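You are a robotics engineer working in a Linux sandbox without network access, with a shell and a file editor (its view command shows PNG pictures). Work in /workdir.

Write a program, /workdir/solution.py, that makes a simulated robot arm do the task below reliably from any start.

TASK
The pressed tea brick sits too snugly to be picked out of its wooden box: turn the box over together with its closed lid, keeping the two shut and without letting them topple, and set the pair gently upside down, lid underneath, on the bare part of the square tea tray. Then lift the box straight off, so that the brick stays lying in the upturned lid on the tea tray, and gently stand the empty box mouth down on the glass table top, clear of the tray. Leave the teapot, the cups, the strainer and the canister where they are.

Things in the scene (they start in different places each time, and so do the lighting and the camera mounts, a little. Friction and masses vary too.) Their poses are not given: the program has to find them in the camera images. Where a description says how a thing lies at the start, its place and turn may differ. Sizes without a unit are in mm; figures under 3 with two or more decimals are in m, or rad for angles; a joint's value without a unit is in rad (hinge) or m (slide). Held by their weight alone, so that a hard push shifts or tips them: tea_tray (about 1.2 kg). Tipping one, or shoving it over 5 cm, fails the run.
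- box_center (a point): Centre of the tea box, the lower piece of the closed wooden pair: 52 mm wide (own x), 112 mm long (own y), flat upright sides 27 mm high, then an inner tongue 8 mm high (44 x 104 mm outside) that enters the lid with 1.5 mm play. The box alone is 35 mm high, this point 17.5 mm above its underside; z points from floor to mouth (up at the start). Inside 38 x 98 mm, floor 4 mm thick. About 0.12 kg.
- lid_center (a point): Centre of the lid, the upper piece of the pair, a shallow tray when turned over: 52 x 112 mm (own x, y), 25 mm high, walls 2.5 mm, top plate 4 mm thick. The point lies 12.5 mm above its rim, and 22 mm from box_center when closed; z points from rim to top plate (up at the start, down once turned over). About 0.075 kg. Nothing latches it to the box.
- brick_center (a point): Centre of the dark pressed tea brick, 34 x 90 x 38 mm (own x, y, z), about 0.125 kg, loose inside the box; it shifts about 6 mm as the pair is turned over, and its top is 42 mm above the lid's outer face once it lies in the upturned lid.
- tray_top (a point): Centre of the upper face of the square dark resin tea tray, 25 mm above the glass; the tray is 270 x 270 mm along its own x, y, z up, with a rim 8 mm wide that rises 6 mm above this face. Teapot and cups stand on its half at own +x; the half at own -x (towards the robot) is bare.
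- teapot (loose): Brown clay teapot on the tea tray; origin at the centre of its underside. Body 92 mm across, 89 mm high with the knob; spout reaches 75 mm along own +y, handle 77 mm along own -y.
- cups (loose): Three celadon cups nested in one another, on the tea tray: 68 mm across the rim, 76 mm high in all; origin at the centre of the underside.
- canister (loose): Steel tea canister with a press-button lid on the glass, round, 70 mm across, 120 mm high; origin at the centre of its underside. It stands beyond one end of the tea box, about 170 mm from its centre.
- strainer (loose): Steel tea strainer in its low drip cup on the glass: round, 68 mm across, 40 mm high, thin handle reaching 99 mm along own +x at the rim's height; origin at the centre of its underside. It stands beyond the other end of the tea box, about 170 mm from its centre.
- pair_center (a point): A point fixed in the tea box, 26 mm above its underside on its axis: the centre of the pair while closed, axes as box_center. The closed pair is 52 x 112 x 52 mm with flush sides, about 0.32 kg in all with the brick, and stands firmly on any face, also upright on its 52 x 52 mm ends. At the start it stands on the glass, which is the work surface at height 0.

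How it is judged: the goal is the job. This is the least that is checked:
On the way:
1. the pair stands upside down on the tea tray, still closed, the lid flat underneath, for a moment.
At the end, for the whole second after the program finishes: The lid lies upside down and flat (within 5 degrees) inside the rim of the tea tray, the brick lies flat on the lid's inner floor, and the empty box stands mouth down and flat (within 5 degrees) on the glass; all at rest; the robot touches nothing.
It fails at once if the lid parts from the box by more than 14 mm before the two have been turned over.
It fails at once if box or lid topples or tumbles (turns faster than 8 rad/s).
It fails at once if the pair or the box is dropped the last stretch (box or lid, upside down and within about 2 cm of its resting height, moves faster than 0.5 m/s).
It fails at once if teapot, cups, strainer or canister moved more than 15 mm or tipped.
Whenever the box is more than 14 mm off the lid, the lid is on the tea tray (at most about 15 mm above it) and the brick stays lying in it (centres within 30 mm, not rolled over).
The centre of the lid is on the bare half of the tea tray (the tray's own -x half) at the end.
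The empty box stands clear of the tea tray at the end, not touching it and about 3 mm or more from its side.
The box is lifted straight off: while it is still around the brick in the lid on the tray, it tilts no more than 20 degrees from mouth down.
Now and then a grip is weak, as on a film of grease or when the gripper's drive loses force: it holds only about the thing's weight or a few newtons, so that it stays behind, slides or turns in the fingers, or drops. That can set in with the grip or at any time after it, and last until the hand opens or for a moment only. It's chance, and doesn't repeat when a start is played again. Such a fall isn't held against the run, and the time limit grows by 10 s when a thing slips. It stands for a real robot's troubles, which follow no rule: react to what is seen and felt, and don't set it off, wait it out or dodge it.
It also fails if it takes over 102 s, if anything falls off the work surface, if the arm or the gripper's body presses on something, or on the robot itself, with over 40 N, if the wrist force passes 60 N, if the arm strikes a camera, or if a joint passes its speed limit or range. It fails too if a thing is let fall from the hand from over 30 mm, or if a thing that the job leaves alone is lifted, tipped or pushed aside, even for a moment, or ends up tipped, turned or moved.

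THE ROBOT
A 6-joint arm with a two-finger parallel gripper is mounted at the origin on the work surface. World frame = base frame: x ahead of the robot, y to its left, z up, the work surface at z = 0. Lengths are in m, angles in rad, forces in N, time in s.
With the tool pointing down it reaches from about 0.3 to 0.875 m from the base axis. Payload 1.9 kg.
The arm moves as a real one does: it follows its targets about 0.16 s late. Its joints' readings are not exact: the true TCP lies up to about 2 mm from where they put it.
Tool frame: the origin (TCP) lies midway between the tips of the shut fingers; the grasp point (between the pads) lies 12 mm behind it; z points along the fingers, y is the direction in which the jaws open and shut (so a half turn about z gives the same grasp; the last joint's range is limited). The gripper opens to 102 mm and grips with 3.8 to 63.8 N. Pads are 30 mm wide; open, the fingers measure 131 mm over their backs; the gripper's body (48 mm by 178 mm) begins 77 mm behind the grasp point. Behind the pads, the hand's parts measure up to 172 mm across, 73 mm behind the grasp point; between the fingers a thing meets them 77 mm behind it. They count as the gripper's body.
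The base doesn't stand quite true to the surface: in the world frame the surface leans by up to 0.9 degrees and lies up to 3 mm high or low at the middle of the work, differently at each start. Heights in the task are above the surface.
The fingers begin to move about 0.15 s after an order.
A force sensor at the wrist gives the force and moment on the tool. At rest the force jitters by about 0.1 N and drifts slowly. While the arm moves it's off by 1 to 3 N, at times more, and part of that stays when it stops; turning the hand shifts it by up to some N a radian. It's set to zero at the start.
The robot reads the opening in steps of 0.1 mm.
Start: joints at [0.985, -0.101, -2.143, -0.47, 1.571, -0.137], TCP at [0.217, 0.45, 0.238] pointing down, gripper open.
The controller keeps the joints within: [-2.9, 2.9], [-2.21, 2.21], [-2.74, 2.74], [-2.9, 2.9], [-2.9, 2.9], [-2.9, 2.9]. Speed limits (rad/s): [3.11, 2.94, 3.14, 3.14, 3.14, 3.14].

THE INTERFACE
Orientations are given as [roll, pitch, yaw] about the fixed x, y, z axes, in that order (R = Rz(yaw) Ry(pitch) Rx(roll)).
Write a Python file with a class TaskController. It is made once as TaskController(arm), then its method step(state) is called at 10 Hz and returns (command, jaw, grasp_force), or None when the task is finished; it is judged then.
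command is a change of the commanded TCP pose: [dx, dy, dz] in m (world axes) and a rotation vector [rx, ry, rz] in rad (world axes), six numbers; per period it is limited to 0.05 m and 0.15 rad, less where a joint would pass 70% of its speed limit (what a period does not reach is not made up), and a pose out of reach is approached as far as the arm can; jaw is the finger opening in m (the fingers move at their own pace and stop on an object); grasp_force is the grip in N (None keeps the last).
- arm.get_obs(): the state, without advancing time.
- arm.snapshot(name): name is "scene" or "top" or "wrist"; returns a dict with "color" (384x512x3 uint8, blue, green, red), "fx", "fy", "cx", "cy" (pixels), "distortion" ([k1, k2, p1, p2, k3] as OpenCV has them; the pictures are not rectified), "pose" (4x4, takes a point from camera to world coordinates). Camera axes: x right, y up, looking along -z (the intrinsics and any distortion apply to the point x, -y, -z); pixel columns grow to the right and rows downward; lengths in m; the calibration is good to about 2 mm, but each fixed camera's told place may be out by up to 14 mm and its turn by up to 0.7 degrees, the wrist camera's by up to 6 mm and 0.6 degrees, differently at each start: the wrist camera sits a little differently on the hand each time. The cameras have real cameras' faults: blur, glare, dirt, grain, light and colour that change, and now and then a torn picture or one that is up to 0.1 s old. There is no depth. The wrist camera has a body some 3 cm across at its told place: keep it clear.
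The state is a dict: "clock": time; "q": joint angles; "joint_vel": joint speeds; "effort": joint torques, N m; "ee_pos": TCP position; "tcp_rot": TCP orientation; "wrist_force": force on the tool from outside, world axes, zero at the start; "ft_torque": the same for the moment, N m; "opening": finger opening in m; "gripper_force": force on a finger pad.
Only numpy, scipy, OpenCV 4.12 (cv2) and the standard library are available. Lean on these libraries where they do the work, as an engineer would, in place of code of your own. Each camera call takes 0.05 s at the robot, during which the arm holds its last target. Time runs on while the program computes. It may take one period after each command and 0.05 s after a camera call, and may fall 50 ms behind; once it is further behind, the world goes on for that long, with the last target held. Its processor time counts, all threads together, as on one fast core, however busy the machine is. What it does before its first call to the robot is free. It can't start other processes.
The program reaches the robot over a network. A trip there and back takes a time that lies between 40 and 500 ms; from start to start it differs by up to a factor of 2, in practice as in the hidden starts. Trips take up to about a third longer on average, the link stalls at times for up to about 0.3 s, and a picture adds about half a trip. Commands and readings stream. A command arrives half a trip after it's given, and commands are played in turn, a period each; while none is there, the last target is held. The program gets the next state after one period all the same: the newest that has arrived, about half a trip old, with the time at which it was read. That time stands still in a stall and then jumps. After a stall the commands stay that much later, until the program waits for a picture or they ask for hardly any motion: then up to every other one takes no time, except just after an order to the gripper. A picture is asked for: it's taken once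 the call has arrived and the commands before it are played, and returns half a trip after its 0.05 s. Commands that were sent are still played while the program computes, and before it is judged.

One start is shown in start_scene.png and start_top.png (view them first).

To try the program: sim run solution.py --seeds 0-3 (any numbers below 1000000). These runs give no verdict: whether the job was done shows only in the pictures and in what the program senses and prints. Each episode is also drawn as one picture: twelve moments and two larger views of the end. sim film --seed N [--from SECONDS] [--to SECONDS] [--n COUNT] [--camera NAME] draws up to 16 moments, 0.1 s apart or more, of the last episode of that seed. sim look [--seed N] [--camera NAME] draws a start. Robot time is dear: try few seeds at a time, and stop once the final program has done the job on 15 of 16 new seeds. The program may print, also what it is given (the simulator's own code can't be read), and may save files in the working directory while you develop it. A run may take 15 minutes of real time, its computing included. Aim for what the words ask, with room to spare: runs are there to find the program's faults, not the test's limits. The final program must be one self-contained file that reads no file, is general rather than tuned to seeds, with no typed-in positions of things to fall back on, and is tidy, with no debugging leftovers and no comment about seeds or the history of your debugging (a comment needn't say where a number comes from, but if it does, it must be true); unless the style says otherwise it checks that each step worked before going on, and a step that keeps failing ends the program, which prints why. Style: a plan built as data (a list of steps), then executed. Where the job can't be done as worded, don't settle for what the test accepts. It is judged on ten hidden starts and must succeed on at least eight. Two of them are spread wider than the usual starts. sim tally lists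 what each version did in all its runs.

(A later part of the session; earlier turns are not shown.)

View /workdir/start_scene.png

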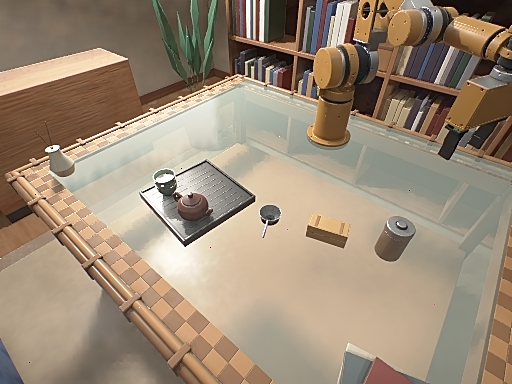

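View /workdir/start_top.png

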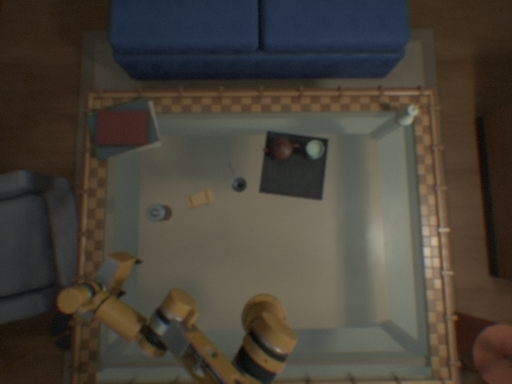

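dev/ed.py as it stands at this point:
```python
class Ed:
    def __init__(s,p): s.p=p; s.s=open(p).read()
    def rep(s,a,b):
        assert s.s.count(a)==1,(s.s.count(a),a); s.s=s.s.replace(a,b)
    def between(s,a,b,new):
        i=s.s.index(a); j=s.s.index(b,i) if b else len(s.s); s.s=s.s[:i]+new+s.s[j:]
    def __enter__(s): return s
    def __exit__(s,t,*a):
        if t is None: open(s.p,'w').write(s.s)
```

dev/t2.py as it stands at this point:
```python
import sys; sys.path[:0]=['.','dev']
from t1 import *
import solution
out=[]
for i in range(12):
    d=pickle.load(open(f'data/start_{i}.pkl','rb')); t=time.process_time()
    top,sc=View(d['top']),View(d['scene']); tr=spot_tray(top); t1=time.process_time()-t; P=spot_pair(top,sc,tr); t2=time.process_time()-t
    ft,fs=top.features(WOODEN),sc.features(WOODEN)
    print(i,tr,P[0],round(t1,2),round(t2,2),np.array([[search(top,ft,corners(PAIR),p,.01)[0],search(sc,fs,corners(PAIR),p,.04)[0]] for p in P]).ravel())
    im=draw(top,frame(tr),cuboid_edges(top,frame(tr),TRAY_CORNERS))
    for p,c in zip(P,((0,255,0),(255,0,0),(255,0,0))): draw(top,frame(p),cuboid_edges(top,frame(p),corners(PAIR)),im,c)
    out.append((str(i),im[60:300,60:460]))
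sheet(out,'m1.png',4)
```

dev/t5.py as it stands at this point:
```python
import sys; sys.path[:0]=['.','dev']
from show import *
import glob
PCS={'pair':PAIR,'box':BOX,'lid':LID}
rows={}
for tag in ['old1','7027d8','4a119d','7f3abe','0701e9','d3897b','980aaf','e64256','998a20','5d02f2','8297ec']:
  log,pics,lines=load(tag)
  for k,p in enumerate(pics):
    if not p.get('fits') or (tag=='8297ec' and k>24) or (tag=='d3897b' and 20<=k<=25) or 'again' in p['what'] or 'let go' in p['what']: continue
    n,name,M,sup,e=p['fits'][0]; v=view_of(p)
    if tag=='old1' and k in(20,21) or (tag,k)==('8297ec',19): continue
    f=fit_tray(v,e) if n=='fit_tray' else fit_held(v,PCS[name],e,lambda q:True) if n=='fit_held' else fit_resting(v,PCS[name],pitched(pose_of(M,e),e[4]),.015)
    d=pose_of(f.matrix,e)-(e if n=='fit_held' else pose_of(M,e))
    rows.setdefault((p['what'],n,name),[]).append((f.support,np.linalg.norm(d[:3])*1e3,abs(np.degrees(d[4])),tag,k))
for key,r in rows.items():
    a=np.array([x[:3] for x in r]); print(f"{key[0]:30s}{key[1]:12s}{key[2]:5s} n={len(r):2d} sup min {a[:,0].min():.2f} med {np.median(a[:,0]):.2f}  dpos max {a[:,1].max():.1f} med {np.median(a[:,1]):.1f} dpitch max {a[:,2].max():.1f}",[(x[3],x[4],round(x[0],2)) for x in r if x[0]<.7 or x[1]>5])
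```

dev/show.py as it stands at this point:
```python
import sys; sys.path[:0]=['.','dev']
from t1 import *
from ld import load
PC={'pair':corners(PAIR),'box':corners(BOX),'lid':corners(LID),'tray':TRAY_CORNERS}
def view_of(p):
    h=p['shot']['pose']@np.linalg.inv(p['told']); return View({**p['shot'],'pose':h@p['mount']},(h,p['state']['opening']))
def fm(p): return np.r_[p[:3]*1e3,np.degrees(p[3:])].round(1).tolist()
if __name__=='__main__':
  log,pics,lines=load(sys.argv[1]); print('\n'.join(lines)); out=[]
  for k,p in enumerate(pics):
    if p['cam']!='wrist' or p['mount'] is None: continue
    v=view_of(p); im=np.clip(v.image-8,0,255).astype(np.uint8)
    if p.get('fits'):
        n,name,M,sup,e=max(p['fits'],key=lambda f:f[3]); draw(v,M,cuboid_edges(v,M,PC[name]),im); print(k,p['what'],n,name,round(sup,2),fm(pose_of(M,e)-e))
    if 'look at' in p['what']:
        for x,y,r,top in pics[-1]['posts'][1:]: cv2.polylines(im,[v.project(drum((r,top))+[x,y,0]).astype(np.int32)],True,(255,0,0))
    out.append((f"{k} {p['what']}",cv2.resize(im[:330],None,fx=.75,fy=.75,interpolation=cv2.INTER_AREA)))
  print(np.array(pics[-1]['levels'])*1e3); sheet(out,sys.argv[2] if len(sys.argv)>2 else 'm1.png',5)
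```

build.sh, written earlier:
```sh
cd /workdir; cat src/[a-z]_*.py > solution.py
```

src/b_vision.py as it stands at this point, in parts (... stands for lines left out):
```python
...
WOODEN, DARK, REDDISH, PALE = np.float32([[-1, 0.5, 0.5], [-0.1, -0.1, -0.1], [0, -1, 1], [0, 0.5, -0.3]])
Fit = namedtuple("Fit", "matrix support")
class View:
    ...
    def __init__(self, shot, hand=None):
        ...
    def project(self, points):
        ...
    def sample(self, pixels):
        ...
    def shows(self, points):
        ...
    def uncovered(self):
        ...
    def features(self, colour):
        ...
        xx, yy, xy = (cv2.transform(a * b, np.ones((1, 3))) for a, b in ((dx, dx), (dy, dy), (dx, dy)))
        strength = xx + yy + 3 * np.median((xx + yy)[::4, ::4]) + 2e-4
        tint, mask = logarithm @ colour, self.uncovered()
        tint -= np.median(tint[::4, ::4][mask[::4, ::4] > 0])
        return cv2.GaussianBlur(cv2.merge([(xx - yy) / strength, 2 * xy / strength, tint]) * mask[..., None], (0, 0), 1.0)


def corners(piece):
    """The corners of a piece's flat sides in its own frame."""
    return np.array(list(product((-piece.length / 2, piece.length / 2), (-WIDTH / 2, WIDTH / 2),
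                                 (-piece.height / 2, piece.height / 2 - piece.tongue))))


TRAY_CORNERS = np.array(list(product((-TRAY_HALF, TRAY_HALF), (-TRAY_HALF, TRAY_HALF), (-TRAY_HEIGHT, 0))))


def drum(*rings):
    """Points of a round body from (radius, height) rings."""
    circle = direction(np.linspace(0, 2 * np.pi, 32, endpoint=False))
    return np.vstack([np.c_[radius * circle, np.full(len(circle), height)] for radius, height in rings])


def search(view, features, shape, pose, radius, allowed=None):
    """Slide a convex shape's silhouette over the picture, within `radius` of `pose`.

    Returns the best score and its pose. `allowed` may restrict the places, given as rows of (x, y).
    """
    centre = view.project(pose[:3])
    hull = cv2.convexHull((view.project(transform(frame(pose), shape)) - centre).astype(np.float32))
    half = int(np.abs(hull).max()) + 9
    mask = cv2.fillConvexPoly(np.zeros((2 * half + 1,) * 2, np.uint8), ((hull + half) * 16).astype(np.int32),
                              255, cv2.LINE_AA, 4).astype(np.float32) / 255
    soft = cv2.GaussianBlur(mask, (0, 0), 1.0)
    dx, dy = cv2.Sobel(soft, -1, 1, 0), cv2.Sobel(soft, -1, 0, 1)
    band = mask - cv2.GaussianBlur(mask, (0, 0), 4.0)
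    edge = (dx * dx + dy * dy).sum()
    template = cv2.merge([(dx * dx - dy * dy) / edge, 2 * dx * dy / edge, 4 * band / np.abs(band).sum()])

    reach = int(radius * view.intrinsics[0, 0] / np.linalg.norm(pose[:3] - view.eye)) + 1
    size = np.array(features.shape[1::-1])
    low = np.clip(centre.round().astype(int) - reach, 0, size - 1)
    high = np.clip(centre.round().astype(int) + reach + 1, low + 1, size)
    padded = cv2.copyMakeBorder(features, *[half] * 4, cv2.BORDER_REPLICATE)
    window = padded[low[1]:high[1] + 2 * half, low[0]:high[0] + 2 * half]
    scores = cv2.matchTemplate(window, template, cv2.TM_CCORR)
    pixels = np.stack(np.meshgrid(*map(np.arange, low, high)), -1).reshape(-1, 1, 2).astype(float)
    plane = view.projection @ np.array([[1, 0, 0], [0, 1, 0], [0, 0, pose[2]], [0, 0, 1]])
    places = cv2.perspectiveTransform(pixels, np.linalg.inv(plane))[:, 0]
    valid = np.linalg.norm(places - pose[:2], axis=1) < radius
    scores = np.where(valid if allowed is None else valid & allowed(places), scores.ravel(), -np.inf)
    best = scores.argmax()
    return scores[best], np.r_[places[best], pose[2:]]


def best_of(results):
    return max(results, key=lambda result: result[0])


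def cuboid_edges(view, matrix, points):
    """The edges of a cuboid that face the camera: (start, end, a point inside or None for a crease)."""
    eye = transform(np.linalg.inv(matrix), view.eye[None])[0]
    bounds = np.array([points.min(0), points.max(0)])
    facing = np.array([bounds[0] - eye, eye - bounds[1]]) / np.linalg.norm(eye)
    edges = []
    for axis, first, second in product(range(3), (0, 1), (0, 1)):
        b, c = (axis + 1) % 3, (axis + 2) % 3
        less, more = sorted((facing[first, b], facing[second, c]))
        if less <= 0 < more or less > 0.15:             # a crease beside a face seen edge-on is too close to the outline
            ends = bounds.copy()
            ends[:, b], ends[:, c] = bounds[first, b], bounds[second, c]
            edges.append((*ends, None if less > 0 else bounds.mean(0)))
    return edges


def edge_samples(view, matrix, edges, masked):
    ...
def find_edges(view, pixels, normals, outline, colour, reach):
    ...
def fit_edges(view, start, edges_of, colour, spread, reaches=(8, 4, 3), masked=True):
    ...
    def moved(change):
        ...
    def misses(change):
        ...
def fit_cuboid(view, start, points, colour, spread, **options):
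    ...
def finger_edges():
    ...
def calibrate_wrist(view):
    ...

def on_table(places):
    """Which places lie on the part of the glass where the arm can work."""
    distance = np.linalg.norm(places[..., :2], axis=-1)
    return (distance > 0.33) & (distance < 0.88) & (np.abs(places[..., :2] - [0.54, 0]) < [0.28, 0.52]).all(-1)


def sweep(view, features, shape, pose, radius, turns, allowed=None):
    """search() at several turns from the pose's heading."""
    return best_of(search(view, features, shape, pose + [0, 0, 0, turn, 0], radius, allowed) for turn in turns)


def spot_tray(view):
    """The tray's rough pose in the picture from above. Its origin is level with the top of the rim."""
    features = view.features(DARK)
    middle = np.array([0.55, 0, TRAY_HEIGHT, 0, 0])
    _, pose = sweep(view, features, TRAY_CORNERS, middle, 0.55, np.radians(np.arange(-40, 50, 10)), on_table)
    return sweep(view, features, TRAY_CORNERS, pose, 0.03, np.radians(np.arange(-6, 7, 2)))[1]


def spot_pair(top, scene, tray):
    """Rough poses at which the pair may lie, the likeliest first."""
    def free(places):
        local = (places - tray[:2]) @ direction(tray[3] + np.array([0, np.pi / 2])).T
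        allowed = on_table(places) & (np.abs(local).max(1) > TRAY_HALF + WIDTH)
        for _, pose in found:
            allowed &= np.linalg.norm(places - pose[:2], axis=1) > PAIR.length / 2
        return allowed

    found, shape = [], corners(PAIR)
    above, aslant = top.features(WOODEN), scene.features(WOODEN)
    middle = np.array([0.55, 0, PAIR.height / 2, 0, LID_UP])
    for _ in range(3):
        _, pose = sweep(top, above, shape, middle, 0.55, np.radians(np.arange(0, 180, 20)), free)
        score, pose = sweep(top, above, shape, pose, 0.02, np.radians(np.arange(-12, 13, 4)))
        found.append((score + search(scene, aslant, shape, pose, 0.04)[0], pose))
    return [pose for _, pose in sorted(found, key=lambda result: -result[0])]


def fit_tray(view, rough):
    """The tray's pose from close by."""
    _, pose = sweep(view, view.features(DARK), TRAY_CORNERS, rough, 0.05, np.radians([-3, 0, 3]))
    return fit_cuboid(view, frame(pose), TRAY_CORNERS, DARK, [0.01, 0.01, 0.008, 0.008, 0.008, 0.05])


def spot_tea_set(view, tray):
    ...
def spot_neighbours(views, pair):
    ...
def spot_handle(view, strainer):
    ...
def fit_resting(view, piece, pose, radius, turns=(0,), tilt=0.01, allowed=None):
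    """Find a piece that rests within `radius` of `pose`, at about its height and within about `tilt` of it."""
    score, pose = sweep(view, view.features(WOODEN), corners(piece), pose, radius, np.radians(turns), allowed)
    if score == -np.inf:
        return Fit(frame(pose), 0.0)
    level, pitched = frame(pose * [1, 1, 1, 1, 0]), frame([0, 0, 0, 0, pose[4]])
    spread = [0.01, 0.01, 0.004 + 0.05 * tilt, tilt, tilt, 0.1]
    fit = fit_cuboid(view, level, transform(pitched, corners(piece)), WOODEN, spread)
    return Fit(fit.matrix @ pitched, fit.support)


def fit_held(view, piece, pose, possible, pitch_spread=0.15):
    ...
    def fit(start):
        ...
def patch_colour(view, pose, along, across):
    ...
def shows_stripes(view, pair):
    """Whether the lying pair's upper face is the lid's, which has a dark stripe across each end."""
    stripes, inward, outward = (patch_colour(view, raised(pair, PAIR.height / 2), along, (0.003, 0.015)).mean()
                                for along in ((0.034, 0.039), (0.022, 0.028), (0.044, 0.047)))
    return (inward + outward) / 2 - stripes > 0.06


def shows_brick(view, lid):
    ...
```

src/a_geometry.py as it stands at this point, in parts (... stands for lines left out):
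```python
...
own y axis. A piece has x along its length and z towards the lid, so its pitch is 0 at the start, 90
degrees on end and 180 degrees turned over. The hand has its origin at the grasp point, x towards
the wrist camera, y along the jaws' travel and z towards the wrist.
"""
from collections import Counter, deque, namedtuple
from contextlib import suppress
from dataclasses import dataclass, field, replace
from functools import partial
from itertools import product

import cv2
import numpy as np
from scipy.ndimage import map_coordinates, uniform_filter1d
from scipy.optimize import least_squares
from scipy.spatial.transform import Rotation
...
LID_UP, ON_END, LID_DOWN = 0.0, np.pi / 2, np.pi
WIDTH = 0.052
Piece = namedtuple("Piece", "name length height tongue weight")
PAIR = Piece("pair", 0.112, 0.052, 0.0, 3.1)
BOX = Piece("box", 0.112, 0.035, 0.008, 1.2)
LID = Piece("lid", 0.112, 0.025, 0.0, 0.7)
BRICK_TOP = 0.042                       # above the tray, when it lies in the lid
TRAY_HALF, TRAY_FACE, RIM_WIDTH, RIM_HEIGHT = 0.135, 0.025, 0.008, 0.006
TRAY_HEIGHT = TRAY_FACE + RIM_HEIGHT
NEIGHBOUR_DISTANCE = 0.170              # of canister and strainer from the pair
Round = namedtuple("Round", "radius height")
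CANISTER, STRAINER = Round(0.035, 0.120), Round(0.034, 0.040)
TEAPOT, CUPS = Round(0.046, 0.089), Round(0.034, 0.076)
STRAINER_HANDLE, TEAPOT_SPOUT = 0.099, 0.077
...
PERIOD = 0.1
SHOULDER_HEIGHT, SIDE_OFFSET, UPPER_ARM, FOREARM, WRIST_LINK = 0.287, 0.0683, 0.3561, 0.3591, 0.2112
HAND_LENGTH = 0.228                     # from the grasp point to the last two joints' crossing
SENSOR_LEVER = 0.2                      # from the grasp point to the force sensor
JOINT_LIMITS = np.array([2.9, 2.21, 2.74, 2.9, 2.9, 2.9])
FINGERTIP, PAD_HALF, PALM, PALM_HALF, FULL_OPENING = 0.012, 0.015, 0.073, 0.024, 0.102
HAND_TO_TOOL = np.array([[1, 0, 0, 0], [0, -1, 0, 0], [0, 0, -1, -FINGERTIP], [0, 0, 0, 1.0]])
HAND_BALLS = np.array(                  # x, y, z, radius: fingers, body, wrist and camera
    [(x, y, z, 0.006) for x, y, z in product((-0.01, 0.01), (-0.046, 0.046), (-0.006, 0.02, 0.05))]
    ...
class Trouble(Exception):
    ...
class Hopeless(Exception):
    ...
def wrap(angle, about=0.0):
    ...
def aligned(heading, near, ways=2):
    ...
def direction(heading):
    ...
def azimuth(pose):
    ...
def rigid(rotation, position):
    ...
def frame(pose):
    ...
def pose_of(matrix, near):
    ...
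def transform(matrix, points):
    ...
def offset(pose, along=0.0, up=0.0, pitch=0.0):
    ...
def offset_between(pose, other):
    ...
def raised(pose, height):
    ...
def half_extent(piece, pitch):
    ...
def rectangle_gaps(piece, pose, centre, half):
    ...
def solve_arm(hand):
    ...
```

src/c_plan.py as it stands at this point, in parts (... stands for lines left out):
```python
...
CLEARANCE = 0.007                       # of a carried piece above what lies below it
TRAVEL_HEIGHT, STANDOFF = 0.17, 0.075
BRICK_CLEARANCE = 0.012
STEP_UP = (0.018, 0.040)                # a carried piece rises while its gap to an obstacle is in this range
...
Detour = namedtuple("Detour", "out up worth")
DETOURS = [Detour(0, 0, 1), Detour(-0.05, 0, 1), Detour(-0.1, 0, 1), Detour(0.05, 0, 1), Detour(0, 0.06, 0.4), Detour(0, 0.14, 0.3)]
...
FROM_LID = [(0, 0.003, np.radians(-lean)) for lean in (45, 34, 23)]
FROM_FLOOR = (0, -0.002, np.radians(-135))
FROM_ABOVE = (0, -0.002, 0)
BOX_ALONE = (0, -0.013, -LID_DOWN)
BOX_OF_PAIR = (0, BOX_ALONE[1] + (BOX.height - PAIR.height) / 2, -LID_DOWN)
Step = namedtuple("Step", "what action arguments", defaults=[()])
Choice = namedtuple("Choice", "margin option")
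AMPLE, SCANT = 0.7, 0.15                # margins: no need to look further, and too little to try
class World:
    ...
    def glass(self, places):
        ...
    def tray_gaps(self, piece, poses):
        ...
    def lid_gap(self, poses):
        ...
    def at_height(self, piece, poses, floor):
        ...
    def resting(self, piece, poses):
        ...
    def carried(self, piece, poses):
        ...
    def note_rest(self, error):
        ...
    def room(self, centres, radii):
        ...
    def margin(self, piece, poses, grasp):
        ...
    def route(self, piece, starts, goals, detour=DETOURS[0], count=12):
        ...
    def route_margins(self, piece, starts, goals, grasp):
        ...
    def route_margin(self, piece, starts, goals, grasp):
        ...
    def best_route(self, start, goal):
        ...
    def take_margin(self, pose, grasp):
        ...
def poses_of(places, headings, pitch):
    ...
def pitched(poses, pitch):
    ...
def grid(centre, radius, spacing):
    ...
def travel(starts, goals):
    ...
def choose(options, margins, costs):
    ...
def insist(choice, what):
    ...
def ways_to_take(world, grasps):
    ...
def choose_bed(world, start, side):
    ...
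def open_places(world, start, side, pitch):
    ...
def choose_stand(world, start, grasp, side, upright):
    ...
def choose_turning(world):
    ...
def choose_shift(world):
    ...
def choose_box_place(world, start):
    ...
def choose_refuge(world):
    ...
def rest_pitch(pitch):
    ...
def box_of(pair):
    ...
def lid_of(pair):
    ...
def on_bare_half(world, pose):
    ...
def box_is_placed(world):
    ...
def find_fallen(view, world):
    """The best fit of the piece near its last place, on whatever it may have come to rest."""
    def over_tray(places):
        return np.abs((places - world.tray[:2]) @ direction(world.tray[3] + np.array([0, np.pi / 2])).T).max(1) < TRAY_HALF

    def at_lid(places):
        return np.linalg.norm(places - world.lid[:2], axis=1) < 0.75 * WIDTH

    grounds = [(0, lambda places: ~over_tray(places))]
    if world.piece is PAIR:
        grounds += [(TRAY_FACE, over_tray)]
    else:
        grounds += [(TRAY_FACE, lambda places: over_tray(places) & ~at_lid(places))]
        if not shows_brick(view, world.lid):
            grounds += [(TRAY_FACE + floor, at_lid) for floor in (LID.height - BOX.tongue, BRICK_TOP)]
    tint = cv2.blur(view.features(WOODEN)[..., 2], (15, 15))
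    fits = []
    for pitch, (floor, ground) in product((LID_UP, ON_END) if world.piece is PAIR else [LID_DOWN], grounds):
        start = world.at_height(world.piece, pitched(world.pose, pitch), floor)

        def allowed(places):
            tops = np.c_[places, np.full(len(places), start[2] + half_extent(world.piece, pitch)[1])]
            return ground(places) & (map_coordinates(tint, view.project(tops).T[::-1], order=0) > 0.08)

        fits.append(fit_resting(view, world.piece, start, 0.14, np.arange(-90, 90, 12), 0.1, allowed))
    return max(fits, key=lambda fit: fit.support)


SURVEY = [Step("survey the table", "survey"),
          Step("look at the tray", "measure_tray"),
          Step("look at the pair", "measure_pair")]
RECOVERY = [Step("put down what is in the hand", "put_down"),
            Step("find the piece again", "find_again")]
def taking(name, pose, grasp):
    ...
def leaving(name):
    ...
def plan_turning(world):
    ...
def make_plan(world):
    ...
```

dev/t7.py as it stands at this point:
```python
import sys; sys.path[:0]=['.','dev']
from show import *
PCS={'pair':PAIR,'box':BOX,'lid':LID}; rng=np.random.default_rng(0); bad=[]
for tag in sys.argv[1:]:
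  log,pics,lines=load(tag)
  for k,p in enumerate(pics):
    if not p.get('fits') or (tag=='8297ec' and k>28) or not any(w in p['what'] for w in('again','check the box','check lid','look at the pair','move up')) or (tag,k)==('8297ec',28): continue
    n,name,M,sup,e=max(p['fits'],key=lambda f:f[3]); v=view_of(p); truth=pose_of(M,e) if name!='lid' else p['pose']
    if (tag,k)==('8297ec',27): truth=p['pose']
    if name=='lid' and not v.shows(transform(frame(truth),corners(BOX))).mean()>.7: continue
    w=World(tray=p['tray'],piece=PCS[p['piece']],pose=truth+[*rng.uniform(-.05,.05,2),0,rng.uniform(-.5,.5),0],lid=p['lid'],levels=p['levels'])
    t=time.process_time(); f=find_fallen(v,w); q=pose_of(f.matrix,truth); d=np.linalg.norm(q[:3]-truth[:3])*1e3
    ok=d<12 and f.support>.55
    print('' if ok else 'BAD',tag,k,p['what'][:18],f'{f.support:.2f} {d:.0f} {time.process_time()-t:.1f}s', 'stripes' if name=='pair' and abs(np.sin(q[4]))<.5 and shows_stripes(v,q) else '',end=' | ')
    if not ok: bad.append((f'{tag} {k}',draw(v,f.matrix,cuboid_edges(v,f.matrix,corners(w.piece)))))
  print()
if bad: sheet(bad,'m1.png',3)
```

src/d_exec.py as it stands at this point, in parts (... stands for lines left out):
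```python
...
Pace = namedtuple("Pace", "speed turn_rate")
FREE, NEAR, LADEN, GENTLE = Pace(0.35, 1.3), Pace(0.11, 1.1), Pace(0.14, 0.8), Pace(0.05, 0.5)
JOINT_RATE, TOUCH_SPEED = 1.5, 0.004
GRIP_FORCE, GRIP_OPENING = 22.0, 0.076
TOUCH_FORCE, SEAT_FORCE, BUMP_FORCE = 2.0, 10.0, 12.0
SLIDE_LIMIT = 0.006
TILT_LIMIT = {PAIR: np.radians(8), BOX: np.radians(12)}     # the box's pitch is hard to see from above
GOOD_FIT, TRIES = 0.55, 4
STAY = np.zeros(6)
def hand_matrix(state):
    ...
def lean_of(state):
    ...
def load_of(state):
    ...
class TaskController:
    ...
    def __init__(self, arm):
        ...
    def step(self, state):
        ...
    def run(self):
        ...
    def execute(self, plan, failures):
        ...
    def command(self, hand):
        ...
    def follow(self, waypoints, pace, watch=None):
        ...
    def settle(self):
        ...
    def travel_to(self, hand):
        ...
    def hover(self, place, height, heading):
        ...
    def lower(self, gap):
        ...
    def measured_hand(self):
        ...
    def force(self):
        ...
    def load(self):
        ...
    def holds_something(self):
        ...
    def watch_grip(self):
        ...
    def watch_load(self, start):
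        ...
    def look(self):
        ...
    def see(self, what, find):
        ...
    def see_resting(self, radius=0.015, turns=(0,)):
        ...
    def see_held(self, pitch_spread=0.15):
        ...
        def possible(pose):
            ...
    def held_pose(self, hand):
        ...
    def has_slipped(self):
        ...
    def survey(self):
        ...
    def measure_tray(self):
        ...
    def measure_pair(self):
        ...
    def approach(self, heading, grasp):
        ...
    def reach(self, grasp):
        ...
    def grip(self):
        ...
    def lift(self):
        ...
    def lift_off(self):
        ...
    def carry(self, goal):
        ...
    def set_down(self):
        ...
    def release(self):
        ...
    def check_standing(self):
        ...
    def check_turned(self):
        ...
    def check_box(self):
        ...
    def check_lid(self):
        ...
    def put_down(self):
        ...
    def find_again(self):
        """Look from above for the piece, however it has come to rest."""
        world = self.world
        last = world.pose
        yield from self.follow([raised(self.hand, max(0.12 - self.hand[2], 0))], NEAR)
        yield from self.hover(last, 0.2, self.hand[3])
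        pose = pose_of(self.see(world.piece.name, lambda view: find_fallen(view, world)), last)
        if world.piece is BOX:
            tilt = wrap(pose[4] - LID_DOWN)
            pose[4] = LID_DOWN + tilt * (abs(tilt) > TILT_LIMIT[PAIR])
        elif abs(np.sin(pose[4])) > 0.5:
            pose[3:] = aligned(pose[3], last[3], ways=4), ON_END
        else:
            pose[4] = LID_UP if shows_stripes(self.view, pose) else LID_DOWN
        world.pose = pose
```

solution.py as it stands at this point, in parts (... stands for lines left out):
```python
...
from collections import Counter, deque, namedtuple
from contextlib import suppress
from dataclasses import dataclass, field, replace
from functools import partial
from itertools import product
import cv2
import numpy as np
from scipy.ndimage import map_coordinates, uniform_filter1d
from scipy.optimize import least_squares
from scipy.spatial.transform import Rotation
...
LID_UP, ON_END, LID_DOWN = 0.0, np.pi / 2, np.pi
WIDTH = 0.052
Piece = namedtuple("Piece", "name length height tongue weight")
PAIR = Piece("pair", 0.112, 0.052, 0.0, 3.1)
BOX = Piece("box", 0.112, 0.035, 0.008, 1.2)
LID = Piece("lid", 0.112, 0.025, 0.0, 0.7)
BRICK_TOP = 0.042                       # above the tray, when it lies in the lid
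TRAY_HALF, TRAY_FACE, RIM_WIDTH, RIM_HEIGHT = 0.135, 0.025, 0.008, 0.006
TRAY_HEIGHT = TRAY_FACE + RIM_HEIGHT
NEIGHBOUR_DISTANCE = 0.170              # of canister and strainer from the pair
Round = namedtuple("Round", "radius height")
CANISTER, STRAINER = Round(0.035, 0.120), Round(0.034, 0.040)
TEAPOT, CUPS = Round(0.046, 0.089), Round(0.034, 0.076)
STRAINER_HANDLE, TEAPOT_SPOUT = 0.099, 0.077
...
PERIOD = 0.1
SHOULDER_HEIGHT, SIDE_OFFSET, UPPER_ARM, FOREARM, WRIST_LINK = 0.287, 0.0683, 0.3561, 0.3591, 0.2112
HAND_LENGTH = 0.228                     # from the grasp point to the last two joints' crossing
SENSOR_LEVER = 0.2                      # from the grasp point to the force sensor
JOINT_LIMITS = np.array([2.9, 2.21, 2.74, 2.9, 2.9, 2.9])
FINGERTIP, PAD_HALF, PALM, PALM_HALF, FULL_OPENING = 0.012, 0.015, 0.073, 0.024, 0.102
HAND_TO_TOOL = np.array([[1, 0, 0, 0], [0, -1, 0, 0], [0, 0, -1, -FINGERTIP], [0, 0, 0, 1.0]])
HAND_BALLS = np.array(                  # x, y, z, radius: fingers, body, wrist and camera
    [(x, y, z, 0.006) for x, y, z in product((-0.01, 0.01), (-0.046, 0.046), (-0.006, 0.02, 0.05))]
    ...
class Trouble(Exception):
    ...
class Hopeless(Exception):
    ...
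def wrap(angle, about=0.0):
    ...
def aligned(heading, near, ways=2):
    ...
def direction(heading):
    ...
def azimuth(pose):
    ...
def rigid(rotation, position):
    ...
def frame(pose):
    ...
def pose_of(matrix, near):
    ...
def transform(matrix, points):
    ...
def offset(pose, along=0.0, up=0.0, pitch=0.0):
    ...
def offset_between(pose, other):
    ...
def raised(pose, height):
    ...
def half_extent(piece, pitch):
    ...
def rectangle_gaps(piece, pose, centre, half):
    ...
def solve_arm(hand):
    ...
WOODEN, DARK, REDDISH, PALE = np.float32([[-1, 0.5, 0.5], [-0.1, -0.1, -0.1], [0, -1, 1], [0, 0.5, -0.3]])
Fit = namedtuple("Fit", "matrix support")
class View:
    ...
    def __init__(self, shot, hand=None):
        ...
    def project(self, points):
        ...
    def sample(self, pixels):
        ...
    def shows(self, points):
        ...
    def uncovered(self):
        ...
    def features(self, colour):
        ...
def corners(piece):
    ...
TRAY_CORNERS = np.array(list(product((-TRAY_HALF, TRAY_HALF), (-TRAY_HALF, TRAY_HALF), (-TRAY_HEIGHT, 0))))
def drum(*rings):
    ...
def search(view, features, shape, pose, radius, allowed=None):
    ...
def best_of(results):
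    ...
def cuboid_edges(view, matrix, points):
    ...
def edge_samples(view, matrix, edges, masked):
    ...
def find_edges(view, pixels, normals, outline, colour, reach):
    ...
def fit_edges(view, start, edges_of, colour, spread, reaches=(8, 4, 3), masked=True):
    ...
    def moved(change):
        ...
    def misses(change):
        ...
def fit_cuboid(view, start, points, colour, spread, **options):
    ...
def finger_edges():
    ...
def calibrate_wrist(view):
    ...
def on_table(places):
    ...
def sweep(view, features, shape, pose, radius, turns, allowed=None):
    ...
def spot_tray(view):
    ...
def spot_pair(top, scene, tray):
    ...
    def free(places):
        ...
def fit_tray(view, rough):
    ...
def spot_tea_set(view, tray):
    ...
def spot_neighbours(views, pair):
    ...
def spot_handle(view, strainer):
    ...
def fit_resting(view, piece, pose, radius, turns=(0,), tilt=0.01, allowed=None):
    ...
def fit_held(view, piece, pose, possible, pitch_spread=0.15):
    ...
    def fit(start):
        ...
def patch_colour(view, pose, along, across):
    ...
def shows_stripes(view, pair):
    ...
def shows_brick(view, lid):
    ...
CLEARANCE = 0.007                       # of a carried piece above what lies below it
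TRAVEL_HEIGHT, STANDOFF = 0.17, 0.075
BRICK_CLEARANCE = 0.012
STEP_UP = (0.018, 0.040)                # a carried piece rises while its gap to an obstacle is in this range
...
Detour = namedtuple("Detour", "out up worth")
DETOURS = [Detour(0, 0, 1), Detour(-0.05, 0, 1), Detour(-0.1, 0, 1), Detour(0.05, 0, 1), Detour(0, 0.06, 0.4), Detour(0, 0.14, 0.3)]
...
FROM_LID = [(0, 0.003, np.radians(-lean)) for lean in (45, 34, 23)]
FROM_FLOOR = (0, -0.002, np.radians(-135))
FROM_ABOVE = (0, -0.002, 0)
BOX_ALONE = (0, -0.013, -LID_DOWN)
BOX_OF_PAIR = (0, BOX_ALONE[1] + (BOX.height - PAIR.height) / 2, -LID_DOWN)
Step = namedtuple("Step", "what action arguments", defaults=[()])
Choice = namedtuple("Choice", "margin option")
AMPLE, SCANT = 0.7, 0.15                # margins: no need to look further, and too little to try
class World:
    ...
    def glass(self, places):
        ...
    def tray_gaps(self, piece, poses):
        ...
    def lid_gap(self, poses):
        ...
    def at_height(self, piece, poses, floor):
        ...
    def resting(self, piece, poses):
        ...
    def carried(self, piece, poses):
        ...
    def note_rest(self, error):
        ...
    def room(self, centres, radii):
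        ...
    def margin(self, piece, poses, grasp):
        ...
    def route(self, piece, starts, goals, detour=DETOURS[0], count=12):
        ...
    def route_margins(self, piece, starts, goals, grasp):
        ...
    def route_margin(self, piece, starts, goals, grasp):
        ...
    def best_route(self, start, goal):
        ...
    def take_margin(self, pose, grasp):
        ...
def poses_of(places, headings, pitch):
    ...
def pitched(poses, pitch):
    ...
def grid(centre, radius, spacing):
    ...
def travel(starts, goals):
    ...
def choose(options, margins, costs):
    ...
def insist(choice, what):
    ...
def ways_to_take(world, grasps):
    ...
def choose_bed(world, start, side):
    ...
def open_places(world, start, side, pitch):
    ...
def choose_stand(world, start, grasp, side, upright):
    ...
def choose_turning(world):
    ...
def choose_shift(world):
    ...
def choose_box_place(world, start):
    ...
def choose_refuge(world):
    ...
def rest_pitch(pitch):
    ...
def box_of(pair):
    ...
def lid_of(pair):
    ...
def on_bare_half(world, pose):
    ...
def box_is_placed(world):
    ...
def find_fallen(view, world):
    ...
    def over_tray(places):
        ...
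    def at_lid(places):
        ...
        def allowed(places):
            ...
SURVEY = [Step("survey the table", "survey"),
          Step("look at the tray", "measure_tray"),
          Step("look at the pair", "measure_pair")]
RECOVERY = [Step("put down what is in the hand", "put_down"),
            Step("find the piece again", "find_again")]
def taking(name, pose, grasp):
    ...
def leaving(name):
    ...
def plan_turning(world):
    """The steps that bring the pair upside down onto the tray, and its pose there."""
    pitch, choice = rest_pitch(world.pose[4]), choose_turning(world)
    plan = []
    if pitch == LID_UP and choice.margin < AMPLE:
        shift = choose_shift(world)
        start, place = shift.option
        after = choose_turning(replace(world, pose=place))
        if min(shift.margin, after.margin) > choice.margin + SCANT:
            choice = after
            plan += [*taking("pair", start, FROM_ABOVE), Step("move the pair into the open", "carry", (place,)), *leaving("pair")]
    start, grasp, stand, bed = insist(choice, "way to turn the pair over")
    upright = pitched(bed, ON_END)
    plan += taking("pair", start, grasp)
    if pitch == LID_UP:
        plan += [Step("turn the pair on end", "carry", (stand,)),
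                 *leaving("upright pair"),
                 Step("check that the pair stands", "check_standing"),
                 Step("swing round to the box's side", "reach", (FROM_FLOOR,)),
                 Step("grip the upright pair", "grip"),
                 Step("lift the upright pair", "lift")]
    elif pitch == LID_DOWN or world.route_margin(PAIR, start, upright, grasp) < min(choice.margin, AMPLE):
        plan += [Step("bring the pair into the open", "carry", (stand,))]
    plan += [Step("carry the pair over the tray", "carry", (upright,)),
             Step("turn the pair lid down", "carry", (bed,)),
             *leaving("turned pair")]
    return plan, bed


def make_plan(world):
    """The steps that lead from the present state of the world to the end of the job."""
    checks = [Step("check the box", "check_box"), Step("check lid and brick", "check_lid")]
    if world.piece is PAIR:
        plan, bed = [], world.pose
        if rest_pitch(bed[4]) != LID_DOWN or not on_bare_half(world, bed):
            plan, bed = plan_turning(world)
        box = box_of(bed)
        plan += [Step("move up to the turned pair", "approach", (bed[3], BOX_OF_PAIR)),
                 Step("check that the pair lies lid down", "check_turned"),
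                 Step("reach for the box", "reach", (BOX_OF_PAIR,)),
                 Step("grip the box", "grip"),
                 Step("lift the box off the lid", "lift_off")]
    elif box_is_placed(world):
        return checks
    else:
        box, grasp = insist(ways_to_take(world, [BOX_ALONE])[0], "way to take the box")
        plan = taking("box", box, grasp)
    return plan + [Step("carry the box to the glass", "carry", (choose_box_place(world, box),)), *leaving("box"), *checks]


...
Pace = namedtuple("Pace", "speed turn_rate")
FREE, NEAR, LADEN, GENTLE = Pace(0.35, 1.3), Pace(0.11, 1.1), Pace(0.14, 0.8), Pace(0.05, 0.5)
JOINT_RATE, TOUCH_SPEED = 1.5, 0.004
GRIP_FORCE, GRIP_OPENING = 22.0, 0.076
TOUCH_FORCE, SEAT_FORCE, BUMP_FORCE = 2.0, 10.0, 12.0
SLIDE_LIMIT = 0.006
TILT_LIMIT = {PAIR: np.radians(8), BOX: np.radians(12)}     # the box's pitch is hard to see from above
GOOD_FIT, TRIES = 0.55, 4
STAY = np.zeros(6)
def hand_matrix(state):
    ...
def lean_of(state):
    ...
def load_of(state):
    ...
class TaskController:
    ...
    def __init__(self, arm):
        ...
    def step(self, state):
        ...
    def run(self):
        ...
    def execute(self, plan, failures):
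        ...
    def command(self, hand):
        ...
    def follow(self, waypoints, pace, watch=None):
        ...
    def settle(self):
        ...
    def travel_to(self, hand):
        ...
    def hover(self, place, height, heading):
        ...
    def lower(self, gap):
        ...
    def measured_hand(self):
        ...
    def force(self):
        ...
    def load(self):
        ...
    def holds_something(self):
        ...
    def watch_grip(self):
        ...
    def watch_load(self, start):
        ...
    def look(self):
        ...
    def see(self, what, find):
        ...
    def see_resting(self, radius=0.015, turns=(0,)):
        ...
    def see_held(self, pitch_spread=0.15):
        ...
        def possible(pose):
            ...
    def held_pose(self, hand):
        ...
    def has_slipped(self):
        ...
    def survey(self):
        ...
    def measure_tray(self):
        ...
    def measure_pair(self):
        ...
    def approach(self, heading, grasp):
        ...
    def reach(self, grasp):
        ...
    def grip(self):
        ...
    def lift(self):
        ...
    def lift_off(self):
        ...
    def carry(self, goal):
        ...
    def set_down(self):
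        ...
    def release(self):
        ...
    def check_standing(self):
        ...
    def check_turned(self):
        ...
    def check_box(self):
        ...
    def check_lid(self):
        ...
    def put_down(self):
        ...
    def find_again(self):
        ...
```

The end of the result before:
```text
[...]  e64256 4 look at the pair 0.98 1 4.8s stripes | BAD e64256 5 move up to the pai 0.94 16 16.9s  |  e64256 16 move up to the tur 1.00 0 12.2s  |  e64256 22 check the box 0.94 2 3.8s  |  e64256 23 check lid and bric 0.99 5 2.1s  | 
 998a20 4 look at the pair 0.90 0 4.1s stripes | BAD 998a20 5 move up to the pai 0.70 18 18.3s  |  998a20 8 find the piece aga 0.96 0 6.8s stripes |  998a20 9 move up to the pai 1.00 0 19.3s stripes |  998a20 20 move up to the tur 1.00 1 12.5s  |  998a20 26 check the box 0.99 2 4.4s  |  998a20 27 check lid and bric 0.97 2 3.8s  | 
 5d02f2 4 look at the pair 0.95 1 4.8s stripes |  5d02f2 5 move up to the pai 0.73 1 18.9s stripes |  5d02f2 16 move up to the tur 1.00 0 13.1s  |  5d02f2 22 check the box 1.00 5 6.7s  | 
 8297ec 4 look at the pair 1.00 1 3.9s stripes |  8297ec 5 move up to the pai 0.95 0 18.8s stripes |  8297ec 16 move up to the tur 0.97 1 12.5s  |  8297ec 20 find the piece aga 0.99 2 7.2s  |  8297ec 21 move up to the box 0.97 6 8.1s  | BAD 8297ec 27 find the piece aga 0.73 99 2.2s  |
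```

```bash
cd /workdir; python3 - <<'E'
import sys; sys.path.insert(0,'dev')
from ed import Ed
with Ed('src/b_vision.py') as e:
    e.between("def search(","def cuboid_edges",'''def silhouette(pixels, half):
    """A template for View.features() of the convex hull of pixels, which are counted from its middle."""
    hull = (cv2.convexHull(pixels.astype(np.float32)) + half) * 16
    mask = cv2.fillConvexPoly(np.zeros((2 * half + 1,) * 2, np.uint8), hull.astype(np.int32), 255, cv2.LINE_AA, 4) / np.float32(255)
    soft = cv2.GaussianBlur(mask, (0, 0), 1.0)
    dx, dy = cv2.Sobel(soft, -1, 1, 0), cv2.Sobel(soft, -1, 0, 1)
    band = mask - cv2.GaussianBlur(mask, (0, 0), 4.0)
    edge = (dx * dx + dy * dy).sum()
    return cv2.merge([(dx * dx - dy * dy) / edge, 2 * dx * dy / edge, 4 * band / np.abs(band).sum()])


def search(view, features, shape, pose, radius, turns=(0,), allowed=None):
    """Slide a convex shape's silhouette over the picture, within `radius` of `pose` and at `turns` degrees from it.

    Returns the best score and its pose. `allowed` may restrict the places, given as rows of (x, y).
    """
    stride = max(1, int(0.002 * view.intrinsics[0, 0] / np.linalg.norm(pose[:3] - view.eye)))
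    coarse = cv2.blur(features, (stride, stride))[::stride, ::stride]
    rows, columns = np.indices(coarse.shape[:2]).reshape(2, -1)
    plane = view.projection @ np.array([[1, 0, 0], [0, 1, 0], [0, 0, pose[2]], [0, 0, 1]])
    places = cv2.perspectiveTransform(np.c_[columns, rows][None] * float(stride), np.linalg.inv(plane))[0]
    kept = np.flatnonzero(np.hypot(*(places - pose[:2]).T) < radius)
    if allowed is not None and len(kept):
        kept = kept[allowed(places[kept])]
    if not len(kept):
        return -np.inf, pose
    rows, columns, places = rows[kept], columns[kept], places[kept]

    poses = pose + np.outer(np.radians(turns), [0, 0, 0, 1, 0])
    outlines = (view.project(transform(frame(poses), shape)) - view.project(pose[:3])) / stride
    half = int(np.abs(outlines).max()) + 9
    padded = cv2.copyMakeBorder(coarse, *[half] * 4, cv2.BORDER_CONSTANT)
    window = padded[rows.min():rows.max() + 2 * half + 1, columns.min():columns.max() + 2 * half + 1]
    scores = np.array([cv2.matchTemplate(window, silhouette(outline, half), cv2.TM_CCORR) for outline in outlines])
    scores = scores[:, rows - rows.min(), columns - columns.min()]
    turn, place = np.unravel_index(scores.argmax(), scores.shape)
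    return scores[turn, place], np.r_[places[place], poses[turn, 2:]]


''')
    e.between("def sweep(","def spot_tray","")
    e.rep("sweep(view, features, TRAY_CORNERS, middle, 0.55, np.radians(np.arange(-40, 50, 10)), on_table)","search(view, features, TRAY_CORNERS, middle, 0.6, range(-40, 50, 10), on_table)")
    e.rep("sweep(view, features, TRAY_CORNERS, pose, 0.03, np.radians(np.arange(-6, 7, 2)))","search(view, features, TRAY_CORNERS, pose, 0.03, range(-6, 7, 2))")
    e.rep("sweep(top, above, shape, middle, 0.55, np.radians(np.arange(0, 180, 20)), free)","search(top, above, shape, middle, 0.6, range(0, 180, 15), free)")
    e.rep("sweep(top, above, shape, pose, 0.02, np.radians(np.arange(-12, 13, 4)))","search(top, above, shape, pose, 0.02, range(-12, 13, 4))")
    e.rep("sweep(view, view.features(DARK), TRAY_CORNERS, rough, 0.05, np.radians([-3, 0, 3]))","search(view, view.features(DARK), TRAY_CORNERS, rough, 0.05, (-3, 0, 3))")
    e.rep("sweep(view, view.features(WOODEN), corners(piece), pose, radius, np.radians(turns), allowed)","search(view, view.wood, corners(piece), pose, radius, turns, allowed)")
    e.rep('''    above, aslant = top.features(WOODEN), scene.features(WOODEN)
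''','')
    e.s=e.s.replace("search(top, above,","search(top, top.wood,").replace("search(scene, aslant,","search(scene, scene.wood,")
    e.rep('''

def corners(piece)''','''
    @cached_property
    def wood(self):
        return self.features(WOODEN)


def corners(piece)''')
with Ed('src/a_geometry.py') as e:
    e.rep("import partial","import cached_property, partial")
with Ed('src/c_plan.py') as e:
    e.rep("view.features(WOODEN)[..., 2]","view.wood[..., 2]"); e.rep("np.arange(-90, 90, 12)","range(-90, 90, 10)")
with Ed('dev/t7.py') as e:
    e.rep("'move up'))","'move up to the tur','move up to the box'))")
E
sh dev/build.sh; python3 dev/t2.py | cut -c1-130;  python3 dev/t5.py | cut -c1-200 | grep resting; python3 dev/t7.py old1 7027d8 4a119d 7f3abe 0701e9 d3897b 980aaf e64256 998a20 5d02f2 8297ec
```

View /workdir/m1.png

```text
0 [0.6  0.23 0.03 0.07 0.  ] [ 0.64 -0.25  0.03  1.12  0.  ] 0.23 0.8 [0.82 0.34 0.45 0.24 0.44 0.23]
1 [ 0.45 -0.19  0.03 -0.03  0.  ] [0.64 0.23 0.03 2.16 0.  ] 0.21 0.83 [0.98 0.92 0.42 0.25 0.45 0.07]
2 [ 0.63  0.24  0.03 -0.14  0.  ] [ 0.65 -0.22  0.03  1.31  0.  ] 0.2 0.77 [0.71 0.8  0.34 0.23 0.26 0.24]
3 [ 0.47 -0.19  0.03 -0.1   0.  ] [0.68 0.12 0.03 1.57 0.  ] 0.19 0.89 [0.6  0.88 0.34 0.07 0.33 0.05]
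4 [ 0.6   0.23  0.03 -0.1   0.  ] [ 0.61 -0.3   0.03  1.43  0.  ] 0.2 0.84 [0.88 0.75 0.38 0.44 0.35 0.09]
5 [ 0.53 -0.27  0.03 -0.14  0.  ] [0.56 0.12 0.03 1.17 0.  ] 0.21 0.88 [0.62 0.76 0.51 0.22 0.44 0.23]
6 [ 0.59  0.15  0.03 -0.03  0.  ] [ 0.67 -0.27  0.03  1.57  0.  ] 0.2 0.83 [0.77 0.81 0.28 0.55 0.34 0.37]
7 [ 0.55 -0.34  0.03  0.1   0.  ] [0.51 0.26 0.03 1.31 0.  ] 0.2 0.88 [0.56 0.89 0.41 0.13 0.43 0.05]
8 [ 0.62  0.23  0.03 -0.03  0.  ] [ 0.52 -0.32  0.03  1.57  0.  ] 0.19 0.79 [0.73 0.97 0.37 0.1  0.36 0.06]
9 [ 0.55 -0.28  0.03  0.1   0.  ] [0.7  0.15 0.03 1.38 0.  ] 0.19 0.82 [0.7  0.88 0.4  0.62 0.39 0.23]
10 [0.51 0.12 0.03 0.1  0.  ] [ 0.63 -0.31  0.03  1.05  0.  ] 0.19 0.85 [0.9  0.79 0.3  0.34 0.38 0.07]
11 [ 0.6   0.15  0.03 -0.1   0.  ] [ 0.62 -0.26  0.03  1.05  0.  ] 0.21 0.88 [0.55 0.62 0.4  0.13 0.32 0.1 ]
look at the pair              fit_resting pair  n=11 sup min 0.88 med 0.98  dpos max 2.0 med 0.6 dpitch max 0.0 []
move up to the pair           fit_resting pair  n=13 sup min 0.77 med 0.96  dpos max 2.8 med 0.1 dpitch max 0.4 []
check that the pair lies lid downfit_resting pair  n= 1 sup min 1.00 med 1.00  dpos max 2.0 med 2.0 dpitch max 0.2 []
move up to the box            fit_resting box   n= 3 sup min 0.84 med 0.99  dpos max 1.8 med 1.0 dpitch max 0.2 []
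check the box                 fit_resting box   n=10 sup min 0.81 med 0.91  dpos max 8.7 med 1.4 dpitch max 0.3 [('7f3abe', 25, 0.84)]
check lid and brick           fit_resting lid   n=10 sup min 0.93 med 0.99  dpos max 11.5 med 1.7 dpitch max 0.3 [('0701e9', 22, 1.0), ('5d02f2', 23, 0.99)]
move up to the turned pair    fit_resting pair  n=10 sup min 0.85 med 1.00  dpos max 2.9 med 0.4 dpitch max 0.4 []
 old1 4 look at the pair 1.00 2 0.5s stripes |  old1 16 move up to the box 1.00 2 0.4s  |  old1 22 find the piece aga 1.00 1 0.3s  |  old1 23 check the box 1.00 3 0.2s  | 
 7027d8 4 look at the pair 0.92 1 0.4s stripes |  7027d8 12 find the piece aga 0.99 1 0.3s  |  7027d8 19 move up to the tur 1.00 1 0.3s  |  7027d8 25 check the box 0.95 1 0.1s  |  7027d8 26 check lid and bric 1.00 3 0.1s  | 
 4a119d 4 look at the pair 0.98 1 0.6s stripes |  4a119d 15 move up to the tur 1.00 4 0.6s  |  4a119d 21 check the box 0.90 4 0.2s  | 
 7f3abe 4 look at the pair 0.97 1 0.5s stripes |  7f3abe 15 move up to the tur 1.00 0 0.3s  |  7f3abe 18 find the piece aga 1.00 1 0.4s  |  7f3abe 19 move up to the box 0.99 1 0.5s  |  7f3abe 25 check the box 0.81 9 0.2s  |  7f3abe 26 check lid and bric 1.00 5 0.4s  | 
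 0701e9 4 look at the pair 0.98 11 0.5s stripes |  0701e9 15 move up to the tur 0.97 4 0.4s  |  0701e9 21 check the box 0.96 4 0.2s  | 
 d3897b 4 look at the pair 1.00 1 0.7s stripes |  d3897b 16 move up to the tur 1.00 1 0.3s  |  d3897b 26 find the piece aga 0.95 1 0.1s  |  d3897b 27 check the box 0.87 1 0.2s  |  d3897b 28 check lid and bric 0.97 3 0.5s  | 
 980aaf 4 look at the pair 1.00 2 0.5s stripes |  980aaf 16 move up to the tur 1.00 0 0.5s  |  980aaf 22 check the box 0.97 2 0.2s  |  980aaf 23 check lid and bric 0.98 2 0.3s  | 
 e64256 4 look at the pair 0.98 1 0.6s stripes |  e64256 16 move up to the tur 1.00 6 0.5s  | BAD e64256 22 check the box 0.80 24 0.2s  |  e64256 23 check lid and bric 0.99 5 0.6s  | 
 998a20 4 look at the pair 0.88 0 0.5s stripes |  998a20 8 find the piece aga 0.96 1 0.2s stripes |  998a20 20 move up to the tur 1.00 1 0.6s  |  998a20 26 check the box 1.00 2 0.1s  |  998a20 27 check lid and bric 0.95 3 0.3s  | 
 5d02f2 4 look at the pair 0.95 1 0.5s stripes |  5d02f2 16 move up to the tur 1.00 0 0.2s  |  5d02f2 22 check the box 0.97 5 0.1s  | 
 8297ec 4 look at the pair 1.00 1 0.6s stripes |  8297ec 16 move up to the tur 0.97 1 0.3s  |  8297ec 20 find the piece aga 1.00 1 0.4s  |  8297ec 21 move up to the box 0.93 6 0.3s  |  8297ec 27 find the piece aga 0.65 4 0.5s  |
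```

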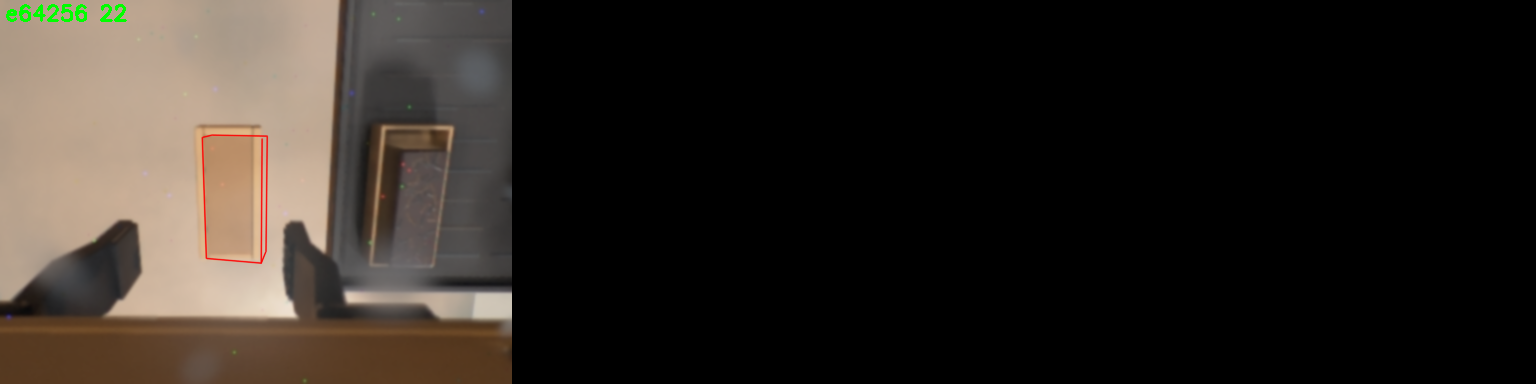

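```bash
cd /workdir; cat > dev/t8.py <<'E'
import sys; sys.path[:0]=['.','dev']
from show import *
R={}
for tag in sys.argv[1:]:
  log,pics,lines=load(tag)
  for k,p in enumerate(pics):
    if not p.get('fits') or (tag=='8297ec' and k>24): continue
    n,name,M,sup,e=max(p['fits'],key=lambda f:f[3]); w=p['what']
    if not any(x in w for x in('look at the pair','move up to the tur','check lid')): continue
    v=view_of(p); q=pitched(pose_of(M,e),e[4])
    if name=='pair':
        a,b,c=(patch_colour(v, raised(q, PAIR.height / 2), al, (0.003, 0.015)).mean() for al in ((0.034, 0.039), (0.022, 0.028), (0.044, 0.047))); R.setdefault('stripe '+w,[]).append((b+c)/2-a)
    if w!='look at the pair':
        lid=q if name=='lid' else lid_of(q); tray = raised(lid, -LID.height / 2)
        d=patch_colour(v, raised(tray, BRICK_TOP), (0, 0.03), (0, 0.01))-patch_colour(v, tray, (0, 0.05), (0.036, 0.044)); R.setdefault('brick '+w,[]).append(d@(WOODEN-DARK))
for k,r in R.items(): print(k,np.sort(r))
E
python3 dev/t8.py old1 7027d8 4a119d 7f3abe 0701e9 d3897b 980aaf e64256 998a20 5d02f2 8297ec
```

```text
stripe look at the pair [0.13 0.15 0.15 0.18 0.19 0.19 0.2  0.2  0.2  0.21 0.22]
brick check lid and brick [0.08 0.09 0.11 0.11 0.11 0.12 0.12 0.13 0.16 0.16]
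stripe move up to the turned pair [-0.01 -0.    0.    0.    0.    0.    0.01  0.01  0.01  0.02]
brick move up to the turned pair [0.48 0.51 0.53 0.53 0.54 0.55 0.59 0.59 0.61 0.67]
```

```bash
cd /workdir; python3 - <<'E'
import sys; sys.path.insert(0,'dev')
from ed import Ed
with Ed('src/b_vision.py') as e: e.rep("stripes > 0.06","stripes > 0.07")
with Ed('src/d_exec.py') as e:
    e.rep('''LID_UP if shows_stripes(self.view, pose) else LID_DOWN
        world.pose = pose''','''LID_UP if shows_stripes(self.view, pose) else LID_DOWN
        if max(world.tray_gaps(world.piece, pose)) > 0.005 and world.lid_gap(pose) > 0.005:
            pose = world.resting(world.piece, pitched(pose, rest_pitch(pose[4])))
        world.pose = pose''')
E
sh dev/build.sh; cat dev/wrap.py > dev/inj.py; cat >> dev/inj.py <<'E'
import json
Base=TaskController
class TaskController(Base):
    n_in=0; left=0; used=False
    def step(s,st):
        if s.left or getattr(s,'mask',0)>0:
            s.mask-=1
            if .05<st['opening']<.058: st=dict(st,opening=.052,gripper_force=22.)
        return super().step(st)
    def inject(s,r):
        cfg=json.load(open('/workdir/dev/inject.json')).get(getattr(s,'tag',''))
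        if not cfg: return r
        what,delay,periods,jaw=cfg
        if s.what==what and not s.used:
            s.n_in+=1
            if s.n_in>=delay: s.used=True; s.left=periods; print(f"{s.state['clock']:.1f} inject",cfg)
        if s.left:
            s.left=0 if r[1]>.06 else s.left-1; s.mask=6 if r[1]<.06 else 0
            return r[0],max(r[1],jaw),r[2]
        return r
E
cat > dev/inject.json <<'E'
{"4a119d":["turn the pair on end",9,1,0.0535],"0701e9":["carry the pair over the tray",8,999,0.0525],"980aaf":["turn the pair lid down",11,1,0.0535],"e64256":["carry the box to the glass",6,3,0.056]}
E
for s in 3 5 7 8; do sim run dev/inj.py --seeds $s; done
```

```text
seed 3: ran (61.56 s, 1.31 s of it while the program computed)
  peaks (forces smoothed over 0.04 s; joint_speed as a share of its limit): {'wrist_N': 28.18, 'joint_speed': 0.47}
  printed:
    tag 4a119d
    13.7 inject ['turn the pair on end', 9, 1, 0.0535]
    14.2 s: could not turn the pair on end: its weight has left the hand
    17.7 s: letting go, although the hand ran into something
    59.9 s: done
seed 3 drawn, picture: /workdir/pics/film_26_3.png
1 run
seed 5: ran (79.11 s, 1.87 s of it while the program computed)
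  peaks (forces smoothed over 0.04 s; joint_speed as a share of its limit): {'wrist_N': 16.89, 'joint_speed': 0.46}
  printed:
    tag 0701e9
    22.8 s: could not lift the upright pair: the grip has gone weak
    32.8 s: could not lift the pair: the grip has gone weak
    42.4 inject ['carry the pair over the tray', 8, 999, 0.0525]
    43.2 s: could not carry the pair over the tray: it has slid in the fingers
    77.5 s: done
seed 5 drawn, picture: /workdir/pics/film_27_5.png
1 run
seed 7: ran (54.31 s, 1.43 s of it while the program computed)
  peaks (forces smoothed over 0.04 s; joint_speed as a share of its limit): {'wrist_N': 8.74, 'joint_speed': 0.45}
  printed:
    tag 980aaf
    31.3 inject ['turn the pair lid down', 11, 1, 0.0535]
    31.8 s: could not turn the pair lid down: its weight has left the hand
    52.8 s: done
seed 7 drawn, picture: /workdir/pics/film_28_7.png
1 run
seed 8: ran (46.62 s, 1.12 s of it while the program computed)
  peaks (forces smoothed over 0.04 s; joint_speed as a share of its limit): {'wrist_N': 5.57, 'joint_speed': 0.48}
  printed:
    tag e64256
    38.4 inject ['carry the box to the glass', 6, 3, 0.056]
    39.0 s: could not carry the box to the glass: it has left the fingers
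    45.1 s: done
seed 8 drawn, picture: /workdir/pics/film_29_8.png
1 run
```

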